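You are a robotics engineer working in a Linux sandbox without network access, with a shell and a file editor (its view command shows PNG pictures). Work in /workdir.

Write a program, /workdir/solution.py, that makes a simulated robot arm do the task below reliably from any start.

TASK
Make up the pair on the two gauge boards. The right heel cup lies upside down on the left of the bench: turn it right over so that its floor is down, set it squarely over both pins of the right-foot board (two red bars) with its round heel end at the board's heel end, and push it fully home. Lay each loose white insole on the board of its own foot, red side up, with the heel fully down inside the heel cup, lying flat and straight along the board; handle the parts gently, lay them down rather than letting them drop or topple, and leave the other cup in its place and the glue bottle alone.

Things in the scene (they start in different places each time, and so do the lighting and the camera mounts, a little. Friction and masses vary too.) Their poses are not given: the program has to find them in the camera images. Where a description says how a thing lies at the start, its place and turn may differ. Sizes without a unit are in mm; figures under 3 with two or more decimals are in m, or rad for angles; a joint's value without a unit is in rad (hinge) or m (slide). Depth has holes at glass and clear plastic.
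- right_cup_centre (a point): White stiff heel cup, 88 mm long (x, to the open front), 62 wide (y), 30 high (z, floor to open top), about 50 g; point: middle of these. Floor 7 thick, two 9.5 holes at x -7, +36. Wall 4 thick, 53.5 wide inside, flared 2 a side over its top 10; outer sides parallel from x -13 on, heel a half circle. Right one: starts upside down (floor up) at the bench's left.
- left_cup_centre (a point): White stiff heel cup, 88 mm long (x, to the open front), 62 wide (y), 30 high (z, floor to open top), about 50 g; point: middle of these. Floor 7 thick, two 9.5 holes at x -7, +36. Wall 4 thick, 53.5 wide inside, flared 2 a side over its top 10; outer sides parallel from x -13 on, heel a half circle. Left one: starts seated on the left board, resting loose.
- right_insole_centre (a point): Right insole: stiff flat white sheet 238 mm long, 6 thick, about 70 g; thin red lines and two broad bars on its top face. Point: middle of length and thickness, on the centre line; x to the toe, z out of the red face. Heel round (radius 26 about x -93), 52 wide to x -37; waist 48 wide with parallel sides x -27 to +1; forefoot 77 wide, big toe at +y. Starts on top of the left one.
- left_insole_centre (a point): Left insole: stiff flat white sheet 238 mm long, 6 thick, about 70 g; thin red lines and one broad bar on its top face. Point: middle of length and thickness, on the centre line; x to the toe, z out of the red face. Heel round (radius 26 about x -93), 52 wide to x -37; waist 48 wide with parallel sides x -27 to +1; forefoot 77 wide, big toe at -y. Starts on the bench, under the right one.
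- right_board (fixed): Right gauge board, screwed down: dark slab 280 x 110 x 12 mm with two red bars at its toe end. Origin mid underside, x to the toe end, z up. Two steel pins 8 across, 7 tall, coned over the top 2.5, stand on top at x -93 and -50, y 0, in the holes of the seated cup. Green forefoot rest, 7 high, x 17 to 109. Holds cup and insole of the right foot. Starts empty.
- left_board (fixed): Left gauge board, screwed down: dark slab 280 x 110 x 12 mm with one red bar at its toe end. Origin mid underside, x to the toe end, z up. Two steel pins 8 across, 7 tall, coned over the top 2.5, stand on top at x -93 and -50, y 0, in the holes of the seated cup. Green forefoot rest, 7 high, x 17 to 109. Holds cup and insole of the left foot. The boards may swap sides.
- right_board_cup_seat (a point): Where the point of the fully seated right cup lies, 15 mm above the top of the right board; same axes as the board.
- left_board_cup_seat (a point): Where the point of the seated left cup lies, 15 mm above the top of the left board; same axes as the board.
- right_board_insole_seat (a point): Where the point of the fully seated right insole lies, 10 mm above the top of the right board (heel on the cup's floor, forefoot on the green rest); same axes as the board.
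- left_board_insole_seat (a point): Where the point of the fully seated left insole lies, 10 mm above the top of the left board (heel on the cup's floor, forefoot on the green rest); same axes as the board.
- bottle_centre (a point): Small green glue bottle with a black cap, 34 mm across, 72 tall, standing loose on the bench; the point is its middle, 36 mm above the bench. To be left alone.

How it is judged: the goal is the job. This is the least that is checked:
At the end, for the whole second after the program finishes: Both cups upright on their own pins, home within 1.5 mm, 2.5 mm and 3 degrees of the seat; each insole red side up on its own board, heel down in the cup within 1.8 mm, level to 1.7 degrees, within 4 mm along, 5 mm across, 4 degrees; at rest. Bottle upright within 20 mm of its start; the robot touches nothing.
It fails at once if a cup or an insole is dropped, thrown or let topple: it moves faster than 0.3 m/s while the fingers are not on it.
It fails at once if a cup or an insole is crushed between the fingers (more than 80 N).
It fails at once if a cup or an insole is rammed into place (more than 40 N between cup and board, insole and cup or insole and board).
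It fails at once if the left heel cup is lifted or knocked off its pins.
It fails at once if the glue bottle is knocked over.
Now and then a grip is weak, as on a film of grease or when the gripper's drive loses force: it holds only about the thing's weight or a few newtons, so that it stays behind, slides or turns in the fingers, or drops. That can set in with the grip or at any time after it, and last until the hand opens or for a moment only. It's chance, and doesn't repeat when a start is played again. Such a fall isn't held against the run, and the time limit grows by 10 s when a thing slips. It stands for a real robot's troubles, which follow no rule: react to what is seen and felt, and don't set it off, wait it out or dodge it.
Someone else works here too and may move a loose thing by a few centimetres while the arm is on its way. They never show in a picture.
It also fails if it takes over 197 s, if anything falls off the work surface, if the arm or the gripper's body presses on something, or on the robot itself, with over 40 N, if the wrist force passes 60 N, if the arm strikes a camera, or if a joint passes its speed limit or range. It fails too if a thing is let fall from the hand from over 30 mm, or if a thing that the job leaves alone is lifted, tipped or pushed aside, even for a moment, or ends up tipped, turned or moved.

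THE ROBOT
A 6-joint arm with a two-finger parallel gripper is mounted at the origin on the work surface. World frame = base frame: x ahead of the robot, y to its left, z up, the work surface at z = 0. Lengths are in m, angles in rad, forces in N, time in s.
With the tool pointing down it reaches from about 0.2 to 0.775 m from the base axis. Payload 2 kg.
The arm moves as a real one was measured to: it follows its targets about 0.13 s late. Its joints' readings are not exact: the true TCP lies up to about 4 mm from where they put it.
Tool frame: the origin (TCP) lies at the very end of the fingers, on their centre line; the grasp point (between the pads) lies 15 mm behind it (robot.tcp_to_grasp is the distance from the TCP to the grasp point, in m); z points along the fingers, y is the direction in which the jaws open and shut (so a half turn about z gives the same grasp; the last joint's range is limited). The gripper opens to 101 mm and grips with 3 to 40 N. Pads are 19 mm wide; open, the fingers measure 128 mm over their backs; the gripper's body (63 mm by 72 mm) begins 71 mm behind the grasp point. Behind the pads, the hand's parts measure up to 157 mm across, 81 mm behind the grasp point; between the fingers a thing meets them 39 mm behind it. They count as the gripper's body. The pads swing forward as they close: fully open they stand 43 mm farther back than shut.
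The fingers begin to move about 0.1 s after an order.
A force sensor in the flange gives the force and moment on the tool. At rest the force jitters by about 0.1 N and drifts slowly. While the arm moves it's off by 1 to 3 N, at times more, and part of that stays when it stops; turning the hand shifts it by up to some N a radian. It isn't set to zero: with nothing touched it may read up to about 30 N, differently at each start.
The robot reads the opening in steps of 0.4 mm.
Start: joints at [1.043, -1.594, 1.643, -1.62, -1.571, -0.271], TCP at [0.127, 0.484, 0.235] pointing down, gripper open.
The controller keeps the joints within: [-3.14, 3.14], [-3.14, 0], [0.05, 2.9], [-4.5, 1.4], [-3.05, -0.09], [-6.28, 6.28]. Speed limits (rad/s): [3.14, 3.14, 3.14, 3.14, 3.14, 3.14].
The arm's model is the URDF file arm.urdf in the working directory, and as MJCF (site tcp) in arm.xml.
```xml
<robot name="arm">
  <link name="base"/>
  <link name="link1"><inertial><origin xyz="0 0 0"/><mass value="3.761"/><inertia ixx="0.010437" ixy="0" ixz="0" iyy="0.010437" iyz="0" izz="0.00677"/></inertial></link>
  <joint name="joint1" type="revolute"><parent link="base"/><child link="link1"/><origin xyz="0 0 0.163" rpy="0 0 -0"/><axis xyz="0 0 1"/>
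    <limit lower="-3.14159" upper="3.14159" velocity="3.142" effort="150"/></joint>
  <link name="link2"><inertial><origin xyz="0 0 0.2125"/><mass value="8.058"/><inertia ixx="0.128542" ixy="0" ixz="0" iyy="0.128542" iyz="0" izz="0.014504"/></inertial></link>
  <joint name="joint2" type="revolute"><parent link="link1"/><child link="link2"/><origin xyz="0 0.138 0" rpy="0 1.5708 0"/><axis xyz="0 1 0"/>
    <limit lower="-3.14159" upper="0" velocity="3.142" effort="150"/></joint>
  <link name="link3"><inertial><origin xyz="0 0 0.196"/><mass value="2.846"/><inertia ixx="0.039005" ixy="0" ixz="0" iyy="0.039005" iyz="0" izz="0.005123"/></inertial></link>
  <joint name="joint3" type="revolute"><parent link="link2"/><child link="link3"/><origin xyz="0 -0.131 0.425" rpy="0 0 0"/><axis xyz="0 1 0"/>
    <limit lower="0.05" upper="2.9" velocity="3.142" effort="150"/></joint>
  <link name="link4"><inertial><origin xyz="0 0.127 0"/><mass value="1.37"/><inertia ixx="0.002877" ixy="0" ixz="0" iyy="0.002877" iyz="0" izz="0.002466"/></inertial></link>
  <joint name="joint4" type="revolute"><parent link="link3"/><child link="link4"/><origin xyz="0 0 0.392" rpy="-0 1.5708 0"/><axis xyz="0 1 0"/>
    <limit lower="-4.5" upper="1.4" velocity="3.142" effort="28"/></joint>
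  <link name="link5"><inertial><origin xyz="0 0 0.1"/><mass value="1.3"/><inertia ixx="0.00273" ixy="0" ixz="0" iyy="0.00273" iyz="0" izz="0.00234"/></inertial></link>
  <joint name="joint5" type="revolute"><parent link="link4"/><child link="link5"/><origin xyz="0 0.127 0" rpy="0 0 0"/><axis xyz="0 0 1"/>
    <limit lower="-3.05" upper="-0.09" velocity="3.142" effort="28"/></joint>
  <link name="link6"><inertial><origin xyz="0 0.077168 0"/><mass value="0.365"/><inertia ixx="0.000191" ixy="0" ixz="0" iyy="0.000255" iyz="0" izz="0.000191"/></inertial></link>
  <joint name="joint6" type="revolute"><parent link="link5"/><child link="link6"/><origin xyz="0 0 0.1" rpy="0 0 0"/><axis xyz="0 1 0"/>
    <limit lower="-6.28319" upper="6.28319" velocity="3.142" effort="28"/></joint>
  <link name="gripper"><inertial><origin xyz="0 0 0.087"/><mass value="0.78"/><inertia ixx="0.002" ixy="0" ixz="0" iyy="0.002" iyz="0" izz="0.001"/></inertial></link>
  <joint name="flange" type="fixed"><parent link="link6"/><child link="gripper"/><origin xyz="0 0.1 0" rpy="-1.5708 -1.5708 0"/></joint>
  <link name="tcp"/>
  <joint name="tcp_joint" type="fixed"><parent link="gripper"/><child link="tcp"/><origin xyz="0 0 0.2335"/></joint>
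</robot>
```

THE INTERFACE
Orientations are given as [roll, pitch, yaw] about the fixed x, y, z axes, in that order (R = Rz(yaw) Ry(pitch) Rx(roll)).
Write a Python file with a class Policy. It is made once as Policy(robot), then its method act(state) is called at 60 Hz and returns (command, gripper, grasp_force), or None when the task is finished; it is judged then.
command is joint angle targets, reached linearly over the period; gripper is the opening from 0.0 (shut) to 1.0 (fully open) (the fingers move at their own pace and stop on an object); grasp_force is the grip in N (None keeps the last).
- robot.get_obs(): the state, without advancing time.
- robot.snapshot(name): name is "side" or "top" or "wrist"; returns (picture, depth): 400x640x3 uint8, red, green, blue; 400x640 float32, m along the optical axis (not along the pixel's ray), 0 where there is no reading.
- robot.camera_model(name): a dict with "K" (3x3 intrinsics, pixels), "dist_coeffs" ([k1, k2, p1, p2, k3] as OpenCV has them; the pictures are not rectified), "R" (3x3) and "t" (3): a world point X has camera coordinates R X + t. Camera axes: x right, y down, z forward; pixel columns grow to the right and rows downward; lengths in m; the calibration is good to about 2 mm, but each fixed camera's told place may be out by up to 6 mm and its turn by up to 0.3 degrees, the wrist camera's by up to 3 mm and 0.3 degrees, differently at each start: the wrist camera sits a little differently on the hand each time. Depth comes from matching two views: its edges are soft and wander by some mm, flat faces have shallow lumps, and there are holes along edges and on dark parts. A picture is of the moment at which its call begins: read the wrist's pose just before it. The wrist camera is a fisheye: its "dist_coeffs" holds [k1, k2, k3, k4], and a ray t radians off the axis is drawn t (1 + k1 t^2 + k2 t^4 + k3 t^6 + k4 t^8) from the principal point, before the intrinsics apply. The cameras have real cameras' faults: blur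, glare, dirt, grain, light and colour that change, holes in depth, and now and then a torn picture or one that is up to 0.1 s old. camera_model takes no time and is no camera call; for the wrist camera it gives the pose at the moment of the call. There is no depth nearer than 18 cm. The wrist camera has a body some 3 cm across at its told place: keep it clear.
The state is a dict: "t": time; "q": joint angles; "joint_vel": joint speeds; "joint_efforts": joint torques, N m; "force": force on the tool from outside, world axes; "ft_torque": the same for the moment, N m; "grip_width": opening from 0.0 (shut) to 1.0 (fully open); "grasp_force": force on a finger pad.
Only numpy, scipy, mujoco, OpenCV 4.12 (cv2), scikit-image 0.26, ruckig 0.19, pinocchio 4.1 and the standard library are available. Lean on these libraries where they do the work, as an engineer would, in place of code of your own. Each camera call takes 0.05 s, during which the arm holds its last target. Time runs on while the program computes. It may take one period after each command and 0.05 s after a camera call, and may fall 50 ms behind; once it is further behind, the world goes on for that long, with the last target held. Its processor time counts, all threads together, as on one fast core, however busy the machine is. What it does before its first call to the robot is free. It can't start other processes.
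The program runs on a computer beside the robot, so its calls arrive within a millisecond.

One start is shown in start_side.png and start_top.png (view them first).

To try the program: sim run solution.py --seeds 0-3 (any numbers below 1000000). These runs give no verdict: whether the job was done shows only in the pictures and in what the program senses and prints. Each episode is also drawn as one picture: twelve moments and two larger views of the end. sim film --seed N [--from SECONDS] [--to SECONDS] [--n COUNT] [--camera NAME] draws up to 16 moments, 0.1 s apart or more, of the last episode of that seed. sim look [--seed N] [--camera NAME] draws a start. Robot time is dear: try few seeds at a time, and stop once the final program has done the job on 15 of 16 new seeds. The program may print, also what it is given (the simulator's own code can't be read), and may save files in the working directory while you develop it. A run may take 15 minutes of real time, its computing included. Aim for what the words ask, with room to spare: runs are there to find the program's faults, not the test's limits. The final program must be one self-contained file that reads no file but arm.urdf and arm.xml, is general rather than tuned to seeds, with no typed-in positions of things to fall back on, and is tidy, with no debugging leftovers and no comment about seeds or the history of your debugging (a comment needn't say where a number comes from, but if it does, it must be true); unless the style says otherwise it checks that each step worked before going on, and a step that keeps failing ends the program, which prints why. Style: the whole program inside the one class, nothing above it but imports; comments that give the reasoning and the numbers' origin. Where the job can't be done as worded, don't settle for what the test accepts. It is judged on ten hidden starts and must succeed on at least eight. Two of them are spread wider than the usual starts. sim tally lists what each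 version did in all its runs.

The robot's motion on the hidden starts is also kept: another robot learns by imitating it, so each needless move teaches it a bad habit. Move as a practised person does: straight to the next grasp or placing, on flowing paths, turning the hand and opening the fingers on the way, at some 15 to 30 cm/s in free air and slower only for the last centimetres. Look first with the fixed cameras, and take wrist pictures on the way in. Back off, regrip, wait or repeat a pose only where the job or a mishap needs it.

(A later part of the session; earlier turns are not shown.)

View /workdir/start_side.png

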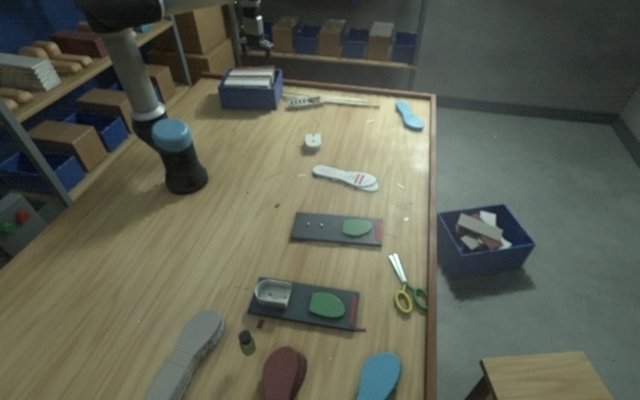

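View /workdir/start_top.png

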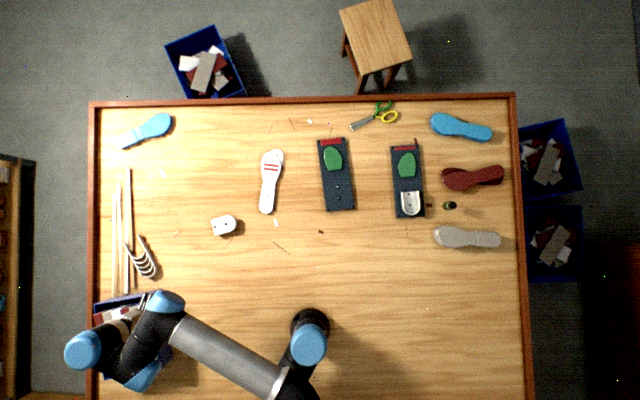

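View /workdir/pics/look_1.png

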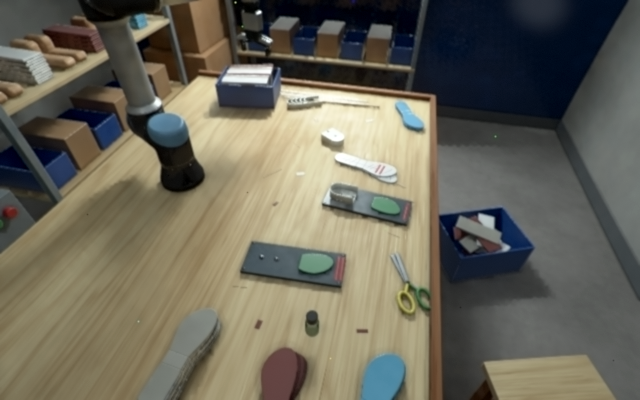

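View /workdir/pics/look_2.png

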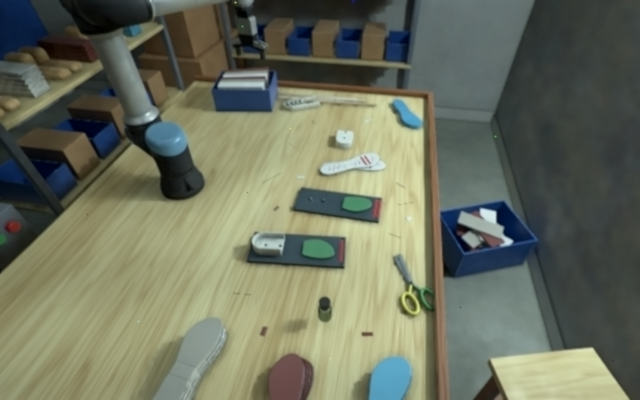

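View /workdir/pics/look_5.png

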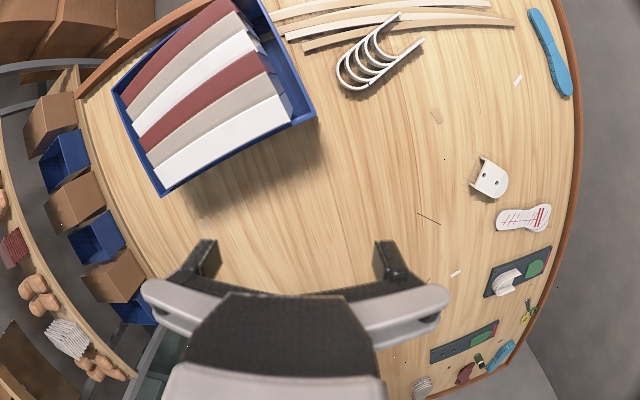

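```bash
cd /workdir; mkdir -p data; cat > probe.py <<'E'
import numpy as np, pickle, os, time
class Policy:
    def __init__(s, robot):
        s.r=robot
    def act(s, st):
        d={'obs':st}
        for n in ['top','side','wrist']:
            d[n]=[(s.r.camera_model(n),)+tuple(s.r.snapshot(n)) for k in range(3)]
        k=len([f for f in os.listdir('/workdir/data') if f.startswith('start')])
        pickle.dump(d,open('/workdir/data/start_%d_%d.pkl'%(k,os.getpid()),'wb'))
        print(st, s.r.tcp_to_grasp, [a for a in dir(s.r) if not a.startswith('_')])
        for n in ['top','side','wrist']: print(n,d[n][0][0])
        return None
E
time sim run probe.py --seeds 0-0; ls data
```

```text
seed 0: ran (1.75 s)
  peaks (forces smoothed over 0.04 s; joint_speed as a share of its limit): {'wrist_N': 0.03, 'joint_speed': 0.0}
  printed:
    {'t': 0.0, 'q': array([ 1.04268 , -1.593912,  1.643448, -1.620288, -1.5708  , -0.271368]), 'joint_vel': array([ 8.31847703e-04, -6.52239137e-04, -2.76370211e-03, -1.31987588e-06,
           -2.48932170e-03, -2.23329308e-04]), 'joint_efforts': array([ 3.68468148e-03, -2.14065732e+01, -2.25139927e+01, -2.39975614e+00,
           -1.07121229e-02,  1.85266304e-03]), 'force': array([ 3.0049045 ,  5.29843753, -8.84445509]), 'ft_torque': array([ 0.13801397, -0.17482444, -0.05736133]), 'grasp_force': 0.0, 'grip_width': 0.9985119047619048} 0.015 ['IKError', 'camera_model', 'get_obs', 'snapshot', 'tcp_to_grasp']
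    top {'K': array([[382.3,   0. , 320.9],
           [  0. , 382.3, 198.3],
           [  0. ,   0. ,   1. ]]), 'dist_coeffs': array([0., 0., 0., 0., 0.]), 'R': array([[-0.00735339, -0.99997195,  0.0014209 ],
           [-0.99727174,  0.00722915, -0.07346303],
           [ 0.07345069, -0.00195722, -0.99729693]]), 't': array([-0.05275208,  0.51115662,  1.40918637])}
    side {'K': array([[363.35555556,   0.        , 319.5       ],
           [  0.        , 363.35555556, 199.5       ],
           [  0.        ,   0.        ,   1.        ]]), 'dist_coeffs': array([-0.05,  0.06,  0.  ,  0.  ,  0.  ]), 'R': array([[ 0.97586838,  0.21824642,  0.00702909],
           [ 0.15299636, -0.66043232, -0.73513351],
           [-0.15579802,  0.71846897, -0.67788592]]), 't': array([-0.48494202, -0.07441531,  1.29100139])}
    wrist {'K': array([[247.14 ,   0.   , 317.42 ],
           [  0.   , 247.244, 201.988],
           [  0.   ,   0.   ,   1.   ]]), 'dist_coeffs': array([-0.0218 ,  0.00162, -0.00095, -0.00025]), 'R': array([[ 9.67414814e-01, -2.53195461e-01, -7.97094122e-04],
           [-2.32565070e-01, -8.89825673e-01,  3.92585990e-01],
           [-1.00110266e-01, -3.79608126e-01, -9.19714959e-01]]), 't': array([-0.01582111,  0.38000928,  0.60695287])}
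1 run
start_0_1228.pkl

real	0m8.834s
user	0m0.032s
sys	0m0.013s
```

```bash
cd /workdir; sim run probe.py --seeds 1-11 >/dev/null; ls -tr data; cat > look.py <<'E'
import pickle,glob,cv2,numpy as np,os
fs=sorted(glob.glob('data/start*'),key=os.path.getmtime)
ims=[]
for f in fs:
    d=pickle.load(open(f,'rb'))
    cm,im,dep=d['top'][0]
    ims.append(cv2.resize(im[90:270,170:490],None,fx=2,fy=2,interpolation=cv2.INTER_CUBIC))
    print(f,-cm['R'].T@cm['t'], -d['side'][0][0]['R'].T@d['side'][0][0]['t'])
m=np.vstack([np.hstack(ims[i:i+3]) for i in range(0,12,3)])
cv2.imwrite('pics/m.png',m[...,::-1])
E
python look.py
```

View /workdir/pics/m.png

```text
start_0_1228.pkl
start_1_1716.pkl
start_2_1714.pkl
start_3_1713.pkl
start_4_1715.pkl
start_5_3619.pkl
start_7_3622.pkl
start_6_3593.pkl
start_8_3625.pkl
start_9_5327.pkl
start_10_5342.pkl
start_11_5315.pkl
data/start_0_1228.pkl [ 0.40586843 -0.05368774  1.44300331] [ 0.68576032 -0.87085385  0.82385518]
data/start_1_1716.pkl [ 0.41282152 -0.04295813  1.47028244] [ 0.66530675 -0.8469995   0.82455073]
data/start_2_1714.pkl [ 0.3997918  -0.02615988  1.46937211] [ 0.68160046 -0.8525937   0.86003018]
data/start_3_1713.pkl [ 0.38836241 -0.04311519  1.46406271] [ 0.68532701 -0.85652494  0.83827353]
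data/start_4_1715.pkl [ 0.38941848 -0.05621809  1.46745157] [ 0.70096021 -0.88366807  0.85281633]
data/start_5_3619.pkl [ 0.42548231 -0.05726989  1.45753332] [ 0.68591233 -0.87029177  0.83711668]
data/start_7_3622.pkl [ 0.38515869 -0.05254227  1.44807895] [ 0.66731945 -0.87511324  0.84429086]
data/start_6_3593.pkl [ 0.3983157  -0.03127209  1.45512443] [ 0.66835214 -0.85983594  0.8437186 ]
data/start_8_3625.pkl [ 0.42031528 -0.03465129  1.45993824] [ 0.70035616 -0.86920158  0.86245868]
data/start_9_5327.pkl [ 0.42516914 -0.05283266  1.47434648] [ 0.70282558 -0.85200546  0.8628552 ]
data/start_10_5342.pkl [ 0.39532402 -0.05125787  1.47461728] [ 0.69250586 -0.87293672  0.86640805]
data/start_11_5315.pkl [ 0.39872834 -0.0438108   1.46875469] [ 0.69887372 -0.85432292  0.84652516]
```

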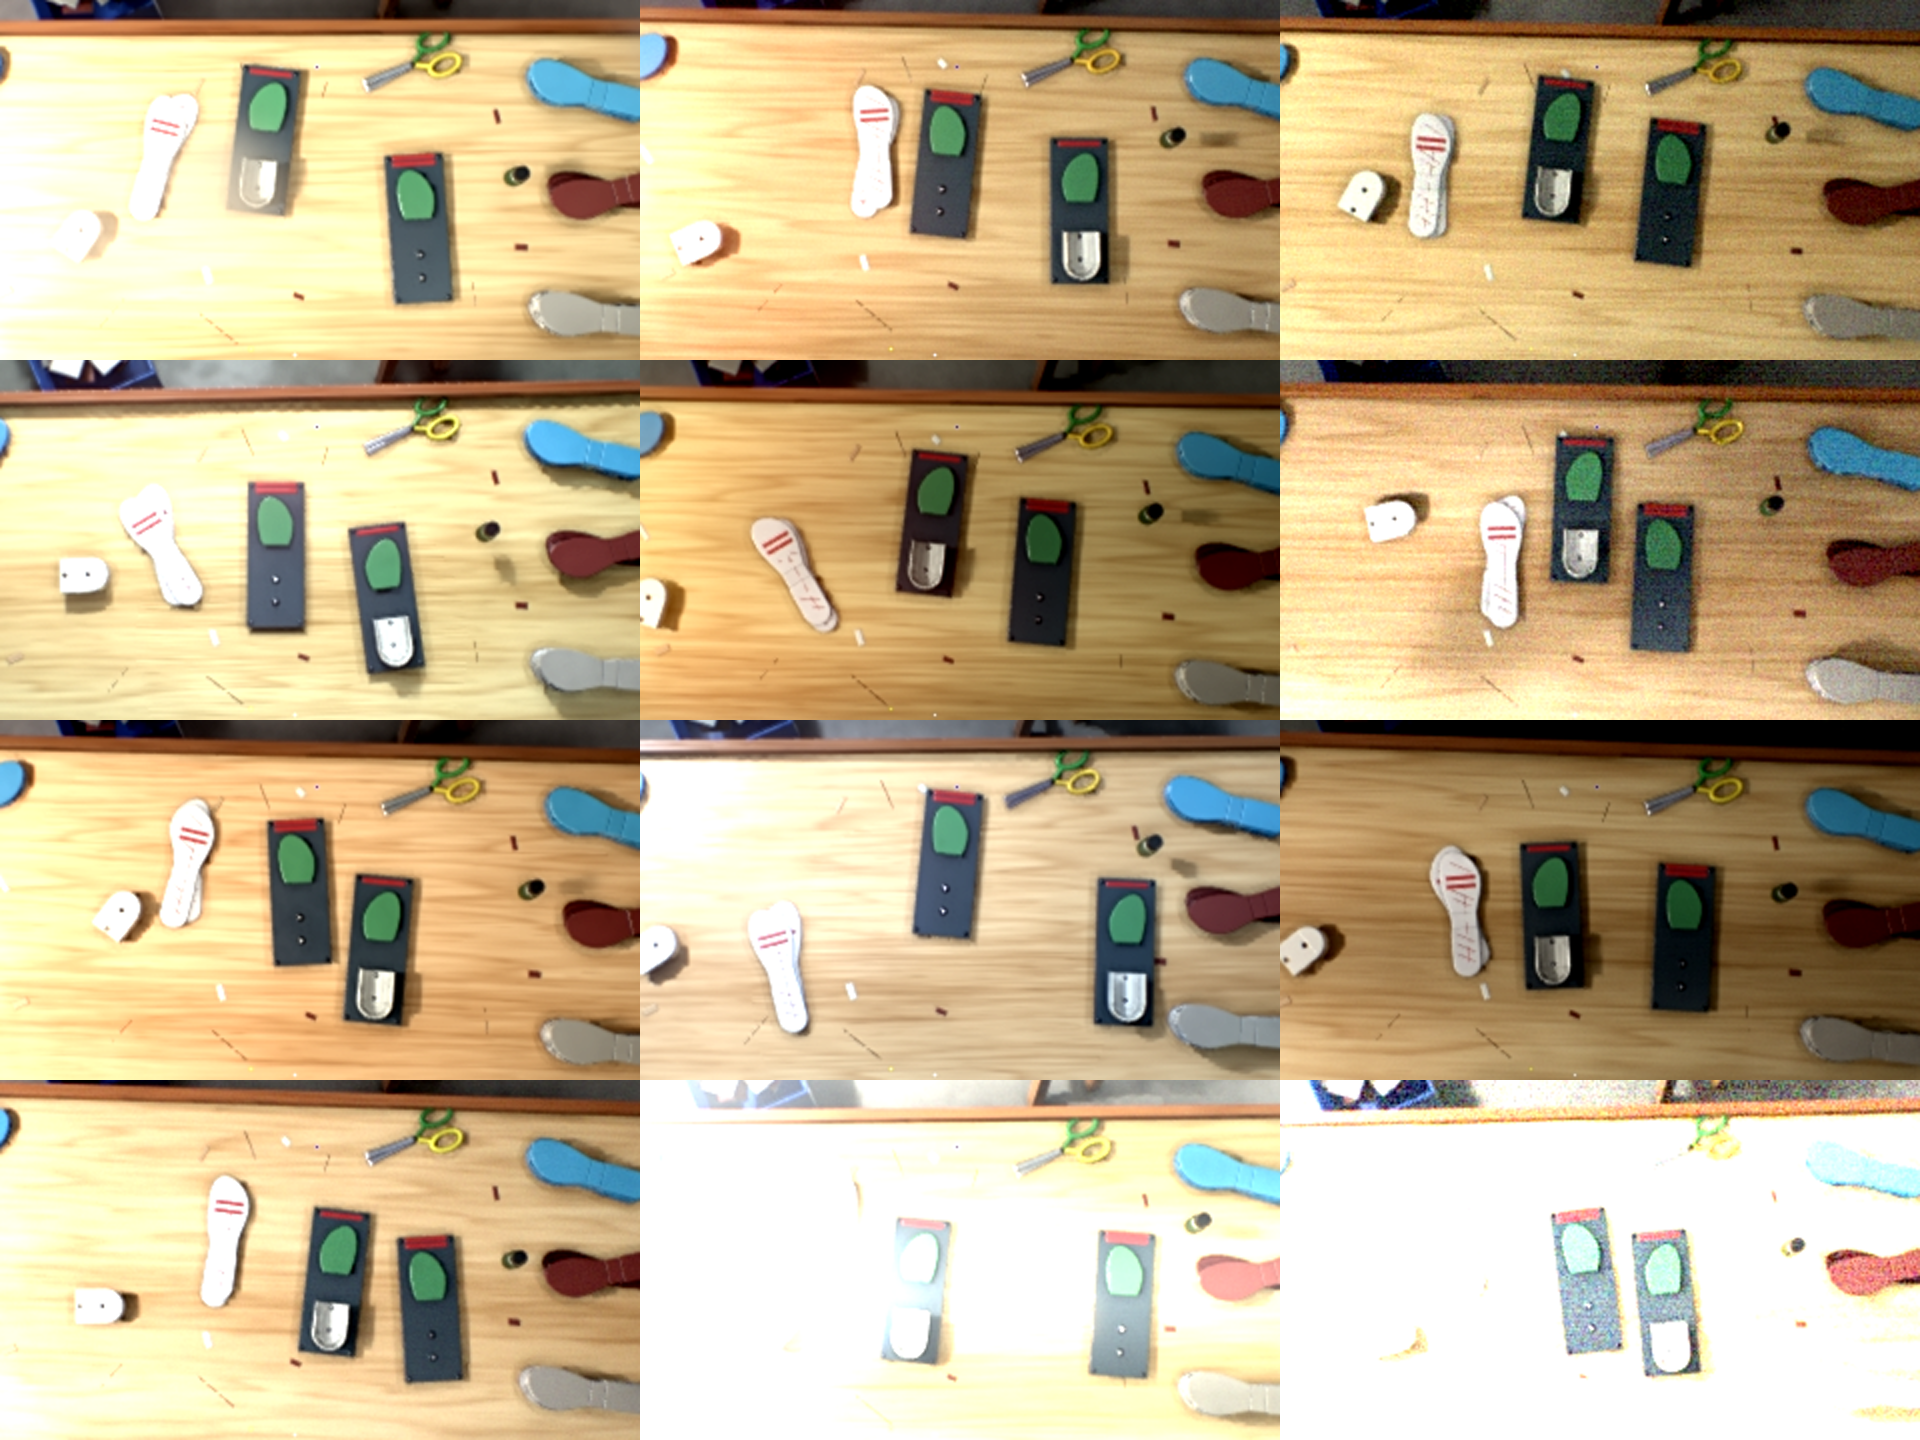

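```bash
cd /workdir; cat > look.py <<'E'
import pickle,glob,cv2,numpy as np,os
fs=sorted(glob.glob('data/start*'),key=os.path.getmtime)
D=[pickle.load(open(f,'rb')) for f in fs]
def hmap(cm,dep):
    K=cm['K'];v,u=np.mgrid[:400,:640]
    p=np.stack([u,v],-1).reshape(-1,1,2).astype(np.float64)
    if len(cm['dist_coeffs'])==4: n=cv2.fisheye.undistortPoints(p,K,cm['dist_coeffs'])
    else: n=cv2.undistortPoints(p,K,cm['dist_coeffs'])
    n=n.reshape(400,640,2);P=np.dstack([n,np.ones((400,640))])*dep[...,None]
    z=((P-cm['t'])@cm['R'])[...,2]
    c=cv2.applyColorMap(np.clip((z+.02)/.06*255,0,255).astype(np.uint8),cv2.COLORMAP_JET)[...,::-1].copy();c[dep==0]=0
    return c
rows=[]
for i in [10,11,0]:
    d=D[i]
    rows.append(np.hstack([d['top'][2][1],d['side'][2][1],d['wrist'][2][1]]))
    if i!=0: rows.append(np.hstack([hmap(d[n][2][0],d[n][2][2]) for n in ['top','side','wrist']]))
cv2.imwrite('pics/m.png',np.vstack(rows)[...,::-1])
cv2.imwrite('pics/m2.png',np.vstack([np.hstack([d['side'][0][1] for d in D[i:i+3]]) for i in range(0,12,3)])[...,::-1])
cv2.imwrite('pics/m3.png',np.vstack([np.hstack([d['wrist'][0][1] for d in D[i:i+3]]) for i in range(0,12,3)])[...,::-1])
for d in D: print([[int(x[1].mean()) for x in d[n]] for n in ['top','side','wrist']])
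E
python look.py
```

View /workdir/pics/m.png

View /workdir/pics/m2.png

View /workdir/pics/m3.png

```text
[[134, 115, 134], [98, 99, 99], [135, 135, 136]]
[[98, 108, 97], [82, 84, 82], [73, 73, 71]]
[[85, 107, 92], [95, 97, 93], [97, 96, 98]]
[[116, 116, 144], [102, 103, 103], [63, 64, 63]]
[[68, 98, 128], [64, 64, 64], [97, 102, 100]]
[[111, 116, 115], [112, 114, 112], [102, 96, 103]]
[[106, 111, 141], [123, 124, 123], [77, 77, 77]]
[[119, 140, 151], [151, 145, 150], [59, 57, 56]]
[[51, 68, 60], [100, 100, 100], [87, 88, 86]]
[[114, 123, 135], [72, 75, 72], [103, 103, 100]]
[[206, 217, 229], [107, 118, 112], [99, 102, 107]]
[[204, 178, 178], [96, 93, 95], [90, 90, 84]]
```

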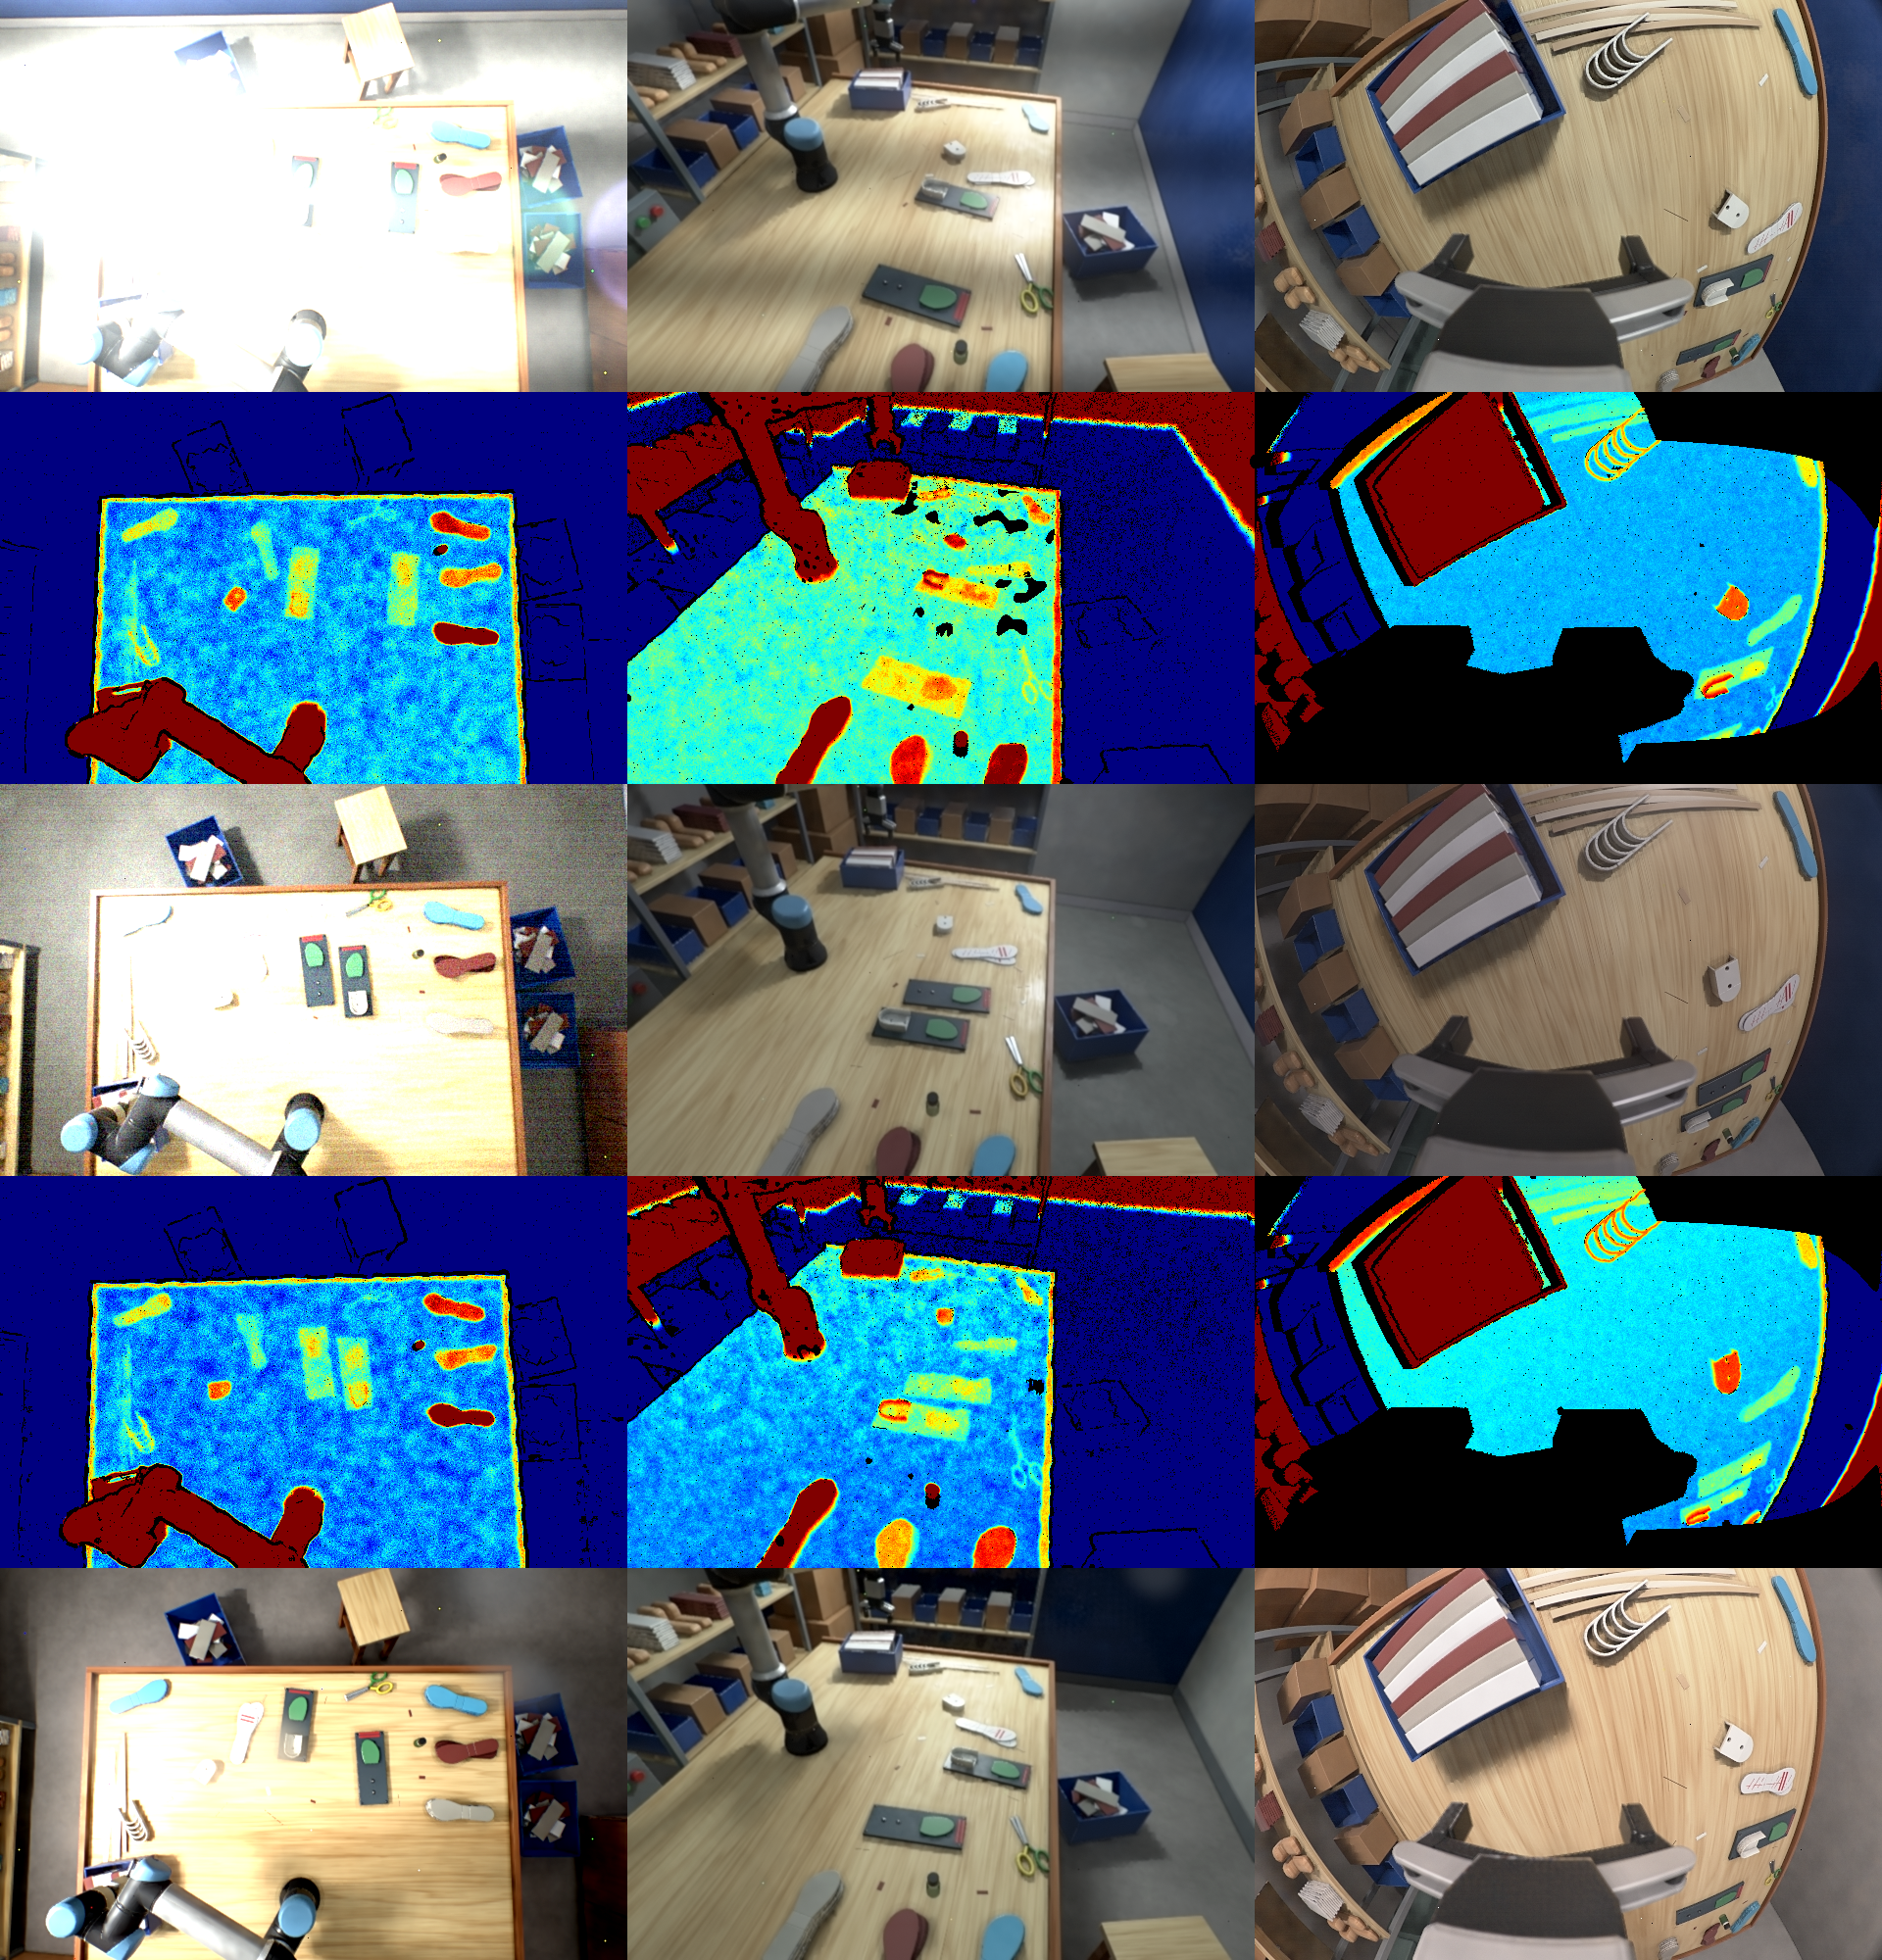

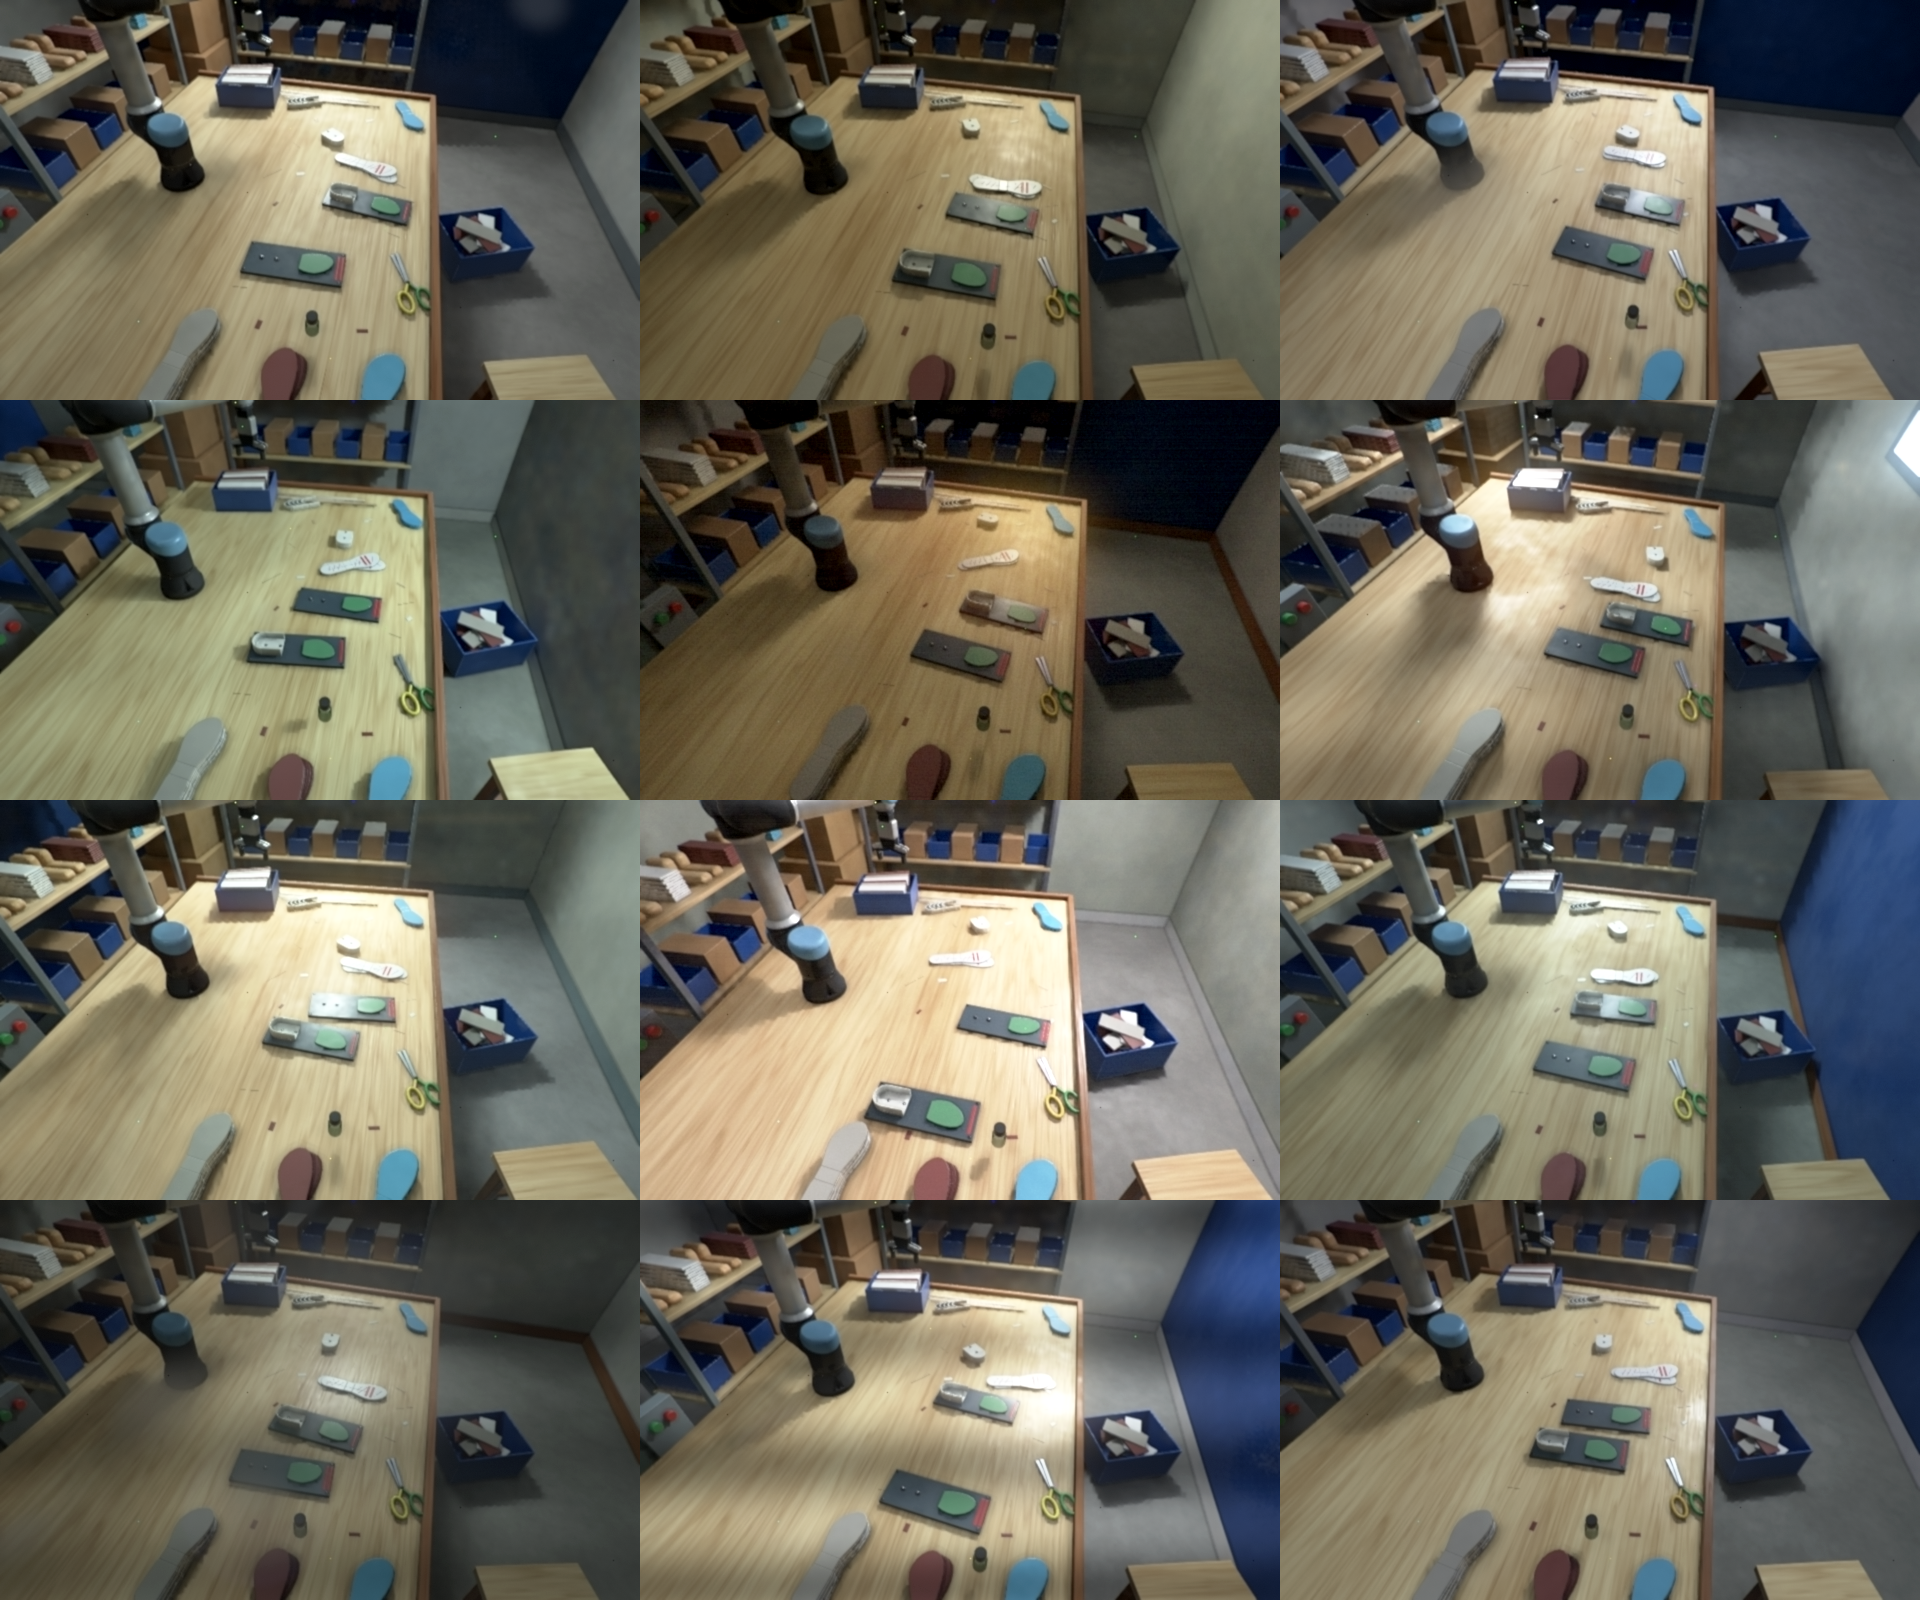

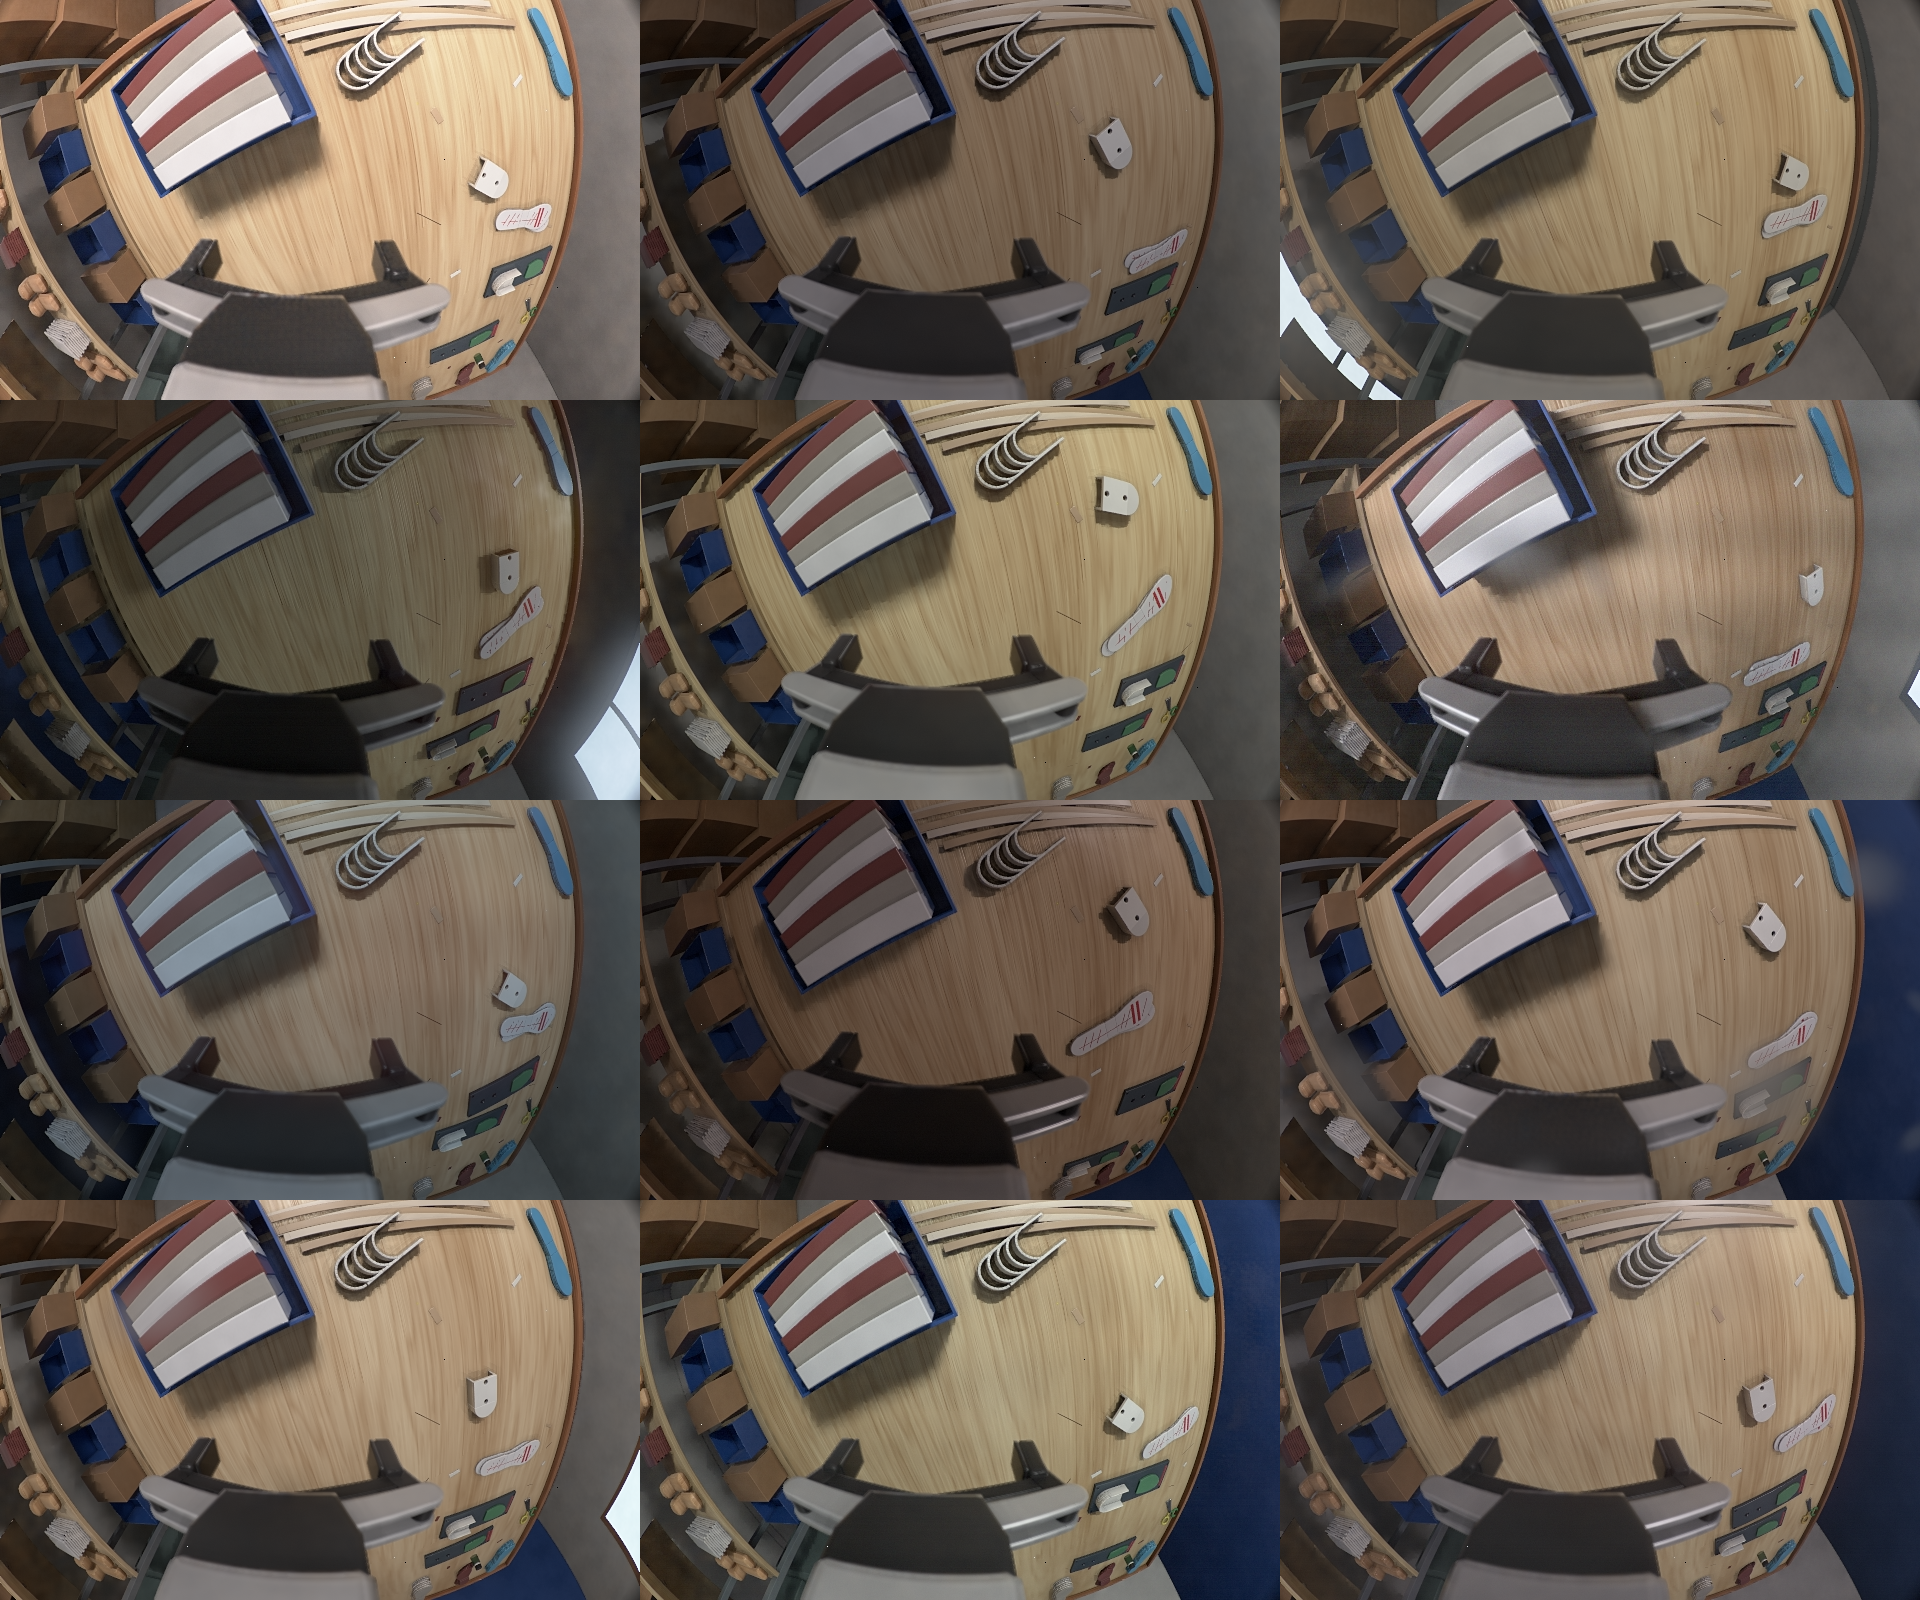

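```bash
cd /workdir; cat > base.py <<'E'
import numpy as np, mujoco, cv2, pickle, os, time
from scipy.spatial.transform import Rotation as Rot
M=mujoco.MjModel.from_xml_path('/workdir/arm.xml'); Dd=mujoco.MjData(M)
def fk(q):
    Dd.qpos[:]=q; mujoco.mj_kinematics(M,Dd); T=np.eye(4); T[:3,:3]=Dd.site_xmat[0].reshape(3,3); T[:3,3]=Dd.site_xpos[0]; return T
def ik(T,q,n=3):
    q=np.array(q,float); J=np.zeros((6,6))
    for i in range(n):
        A=fk(q); mujoco.mj_comPos(M,Dd); mujoco.mj_jacSite(M,Dd,J[:3],J[3:],0)
        e=np.r_[T[:3,3]-A[:3,3],cv2.Rodrigues(T[:3,:3]@A[:3,:3].T)[0].ravel()]
        q+=np.clip(np.linalg.solve(J.T@J+1e-6*np.eye(6),J.T@e),-.4,.4)
    return q
def camT(cm):
    T=np.eye(4);T[:3,:3]=cm['R'].T;T[:3,3]=-cm['R'].T@cm['t'];return T
E
python - <<'E'
from base import *
import glob
np.set_printoptions(precision=4,suppress=True)
for f in sorted(glob.glob('data/start*'))[:4]:
    d=pickle.load(open(f,'rb'))
    T=fk(d['obs']['q']); print(np.linalg.inv(T)@camT(d['wrist'][0][0]), d['wrist'][0][0]['K'].ravel())
print(T)
E
```

```text
[[ 0.0008 -0.9197 -0.3925  0.0878]
 [ 1.      0.001  -0.0004  0.0157]
 [ 0.0008 -0.3925  0.9197 -0.1741]
 [ 0.      0.      0.      1.    ]] [247.14    0.    317.42    0.    247.244 201.988   0.      0.      1.   ]
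[[ 0.0008 -0.9197 -0.3927  0.0878]
 [ 1.      0.0011 -0.0004  0.0157]
 [ 0.0008 -0.3927  0.9197 -0.174 ]
 [ 0.      0.      0.      1.    ]] [247.14    0.    317.42    0.    247.244 201.988   0.      0.      1.   ]
[[ 0.0008 -0.9198 -0.3925  0.0878]
 [ 1.      0.001  -0.0004  0.0157]
 [ 0.0008 -0.3925  0.9198 -0.1741]
 [ 0.      0.      0.      1.    ]] [247.14    0.    317.42    0.    247.244 201.988   0.      0.      1.   ]
[[ 0.0008 -0.9197 -0.3926  0.0878]
 [ 1.      0.001  -0.0004  0.0157]
 [ 0.0008 -0.3926  0.9197 -0.174 ]
 [ 0.      0.      0.      1.    ]] [247.14    0.    317.42    0.    247.244 201.988   0.      0.      1.   ]
[[ 0.254   0.9672 -0.      0.127 ]
 [ 0.9672 -0.254   0.      0.4836]
 [-0.     -0.     -1.      0.235 ]
 [ 0.      0.      0.      1.    ]]
```

```bash
cd /workdir; cat >> base.py <<'E'
def rays(cm):
    v,u=np.mgrid[:400,:640]; p=np.stack([u,v],-1).reshape(-1,1,2).astype(np.float64)
    f=cv2.fisheye.undistortPoints if len(cm['dist_coeffs'])==4 else cv2.undistortPoints
    return np.dstack([f(p,cm['K'],cm['dist_coeffs']).reshape(400,640,2),np.ones((400,640))])
def pose(p):
    T=np.eye(4);T[:3,3]=p[:3];T[:3,:3]=Rot.from_euler('ZYX',p[3:]).as_matrix()@np.diag([1,-1,-1]);return T
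E
cat > look.py <<'E'
from base import *
d=pickle.load(open('data/start_0_1228.pkl','rb'))
cm,im,dep=d['top'][0]
x,y=np.meshgrid(np.arange(.9,.2,-.001),np.arange(.6,-.6,-.001),indexing='ij')
P=np.stack([x,y,0*x+.012],-1)@cm['R'].T+cm['t'];uv=(P/P[...,2:])@cm['K'].T
o=cv2.remap(im,uv[...,0].astype('f4'),uv[...,1].astype('f4'),cv2.INTER_CUBIC)
o[::100]=0;o[:,::100]=0
cv2.imwrite('pics/m.png',o[...,::-1])
E
python look.py
```

View /workdir/pics/m.png

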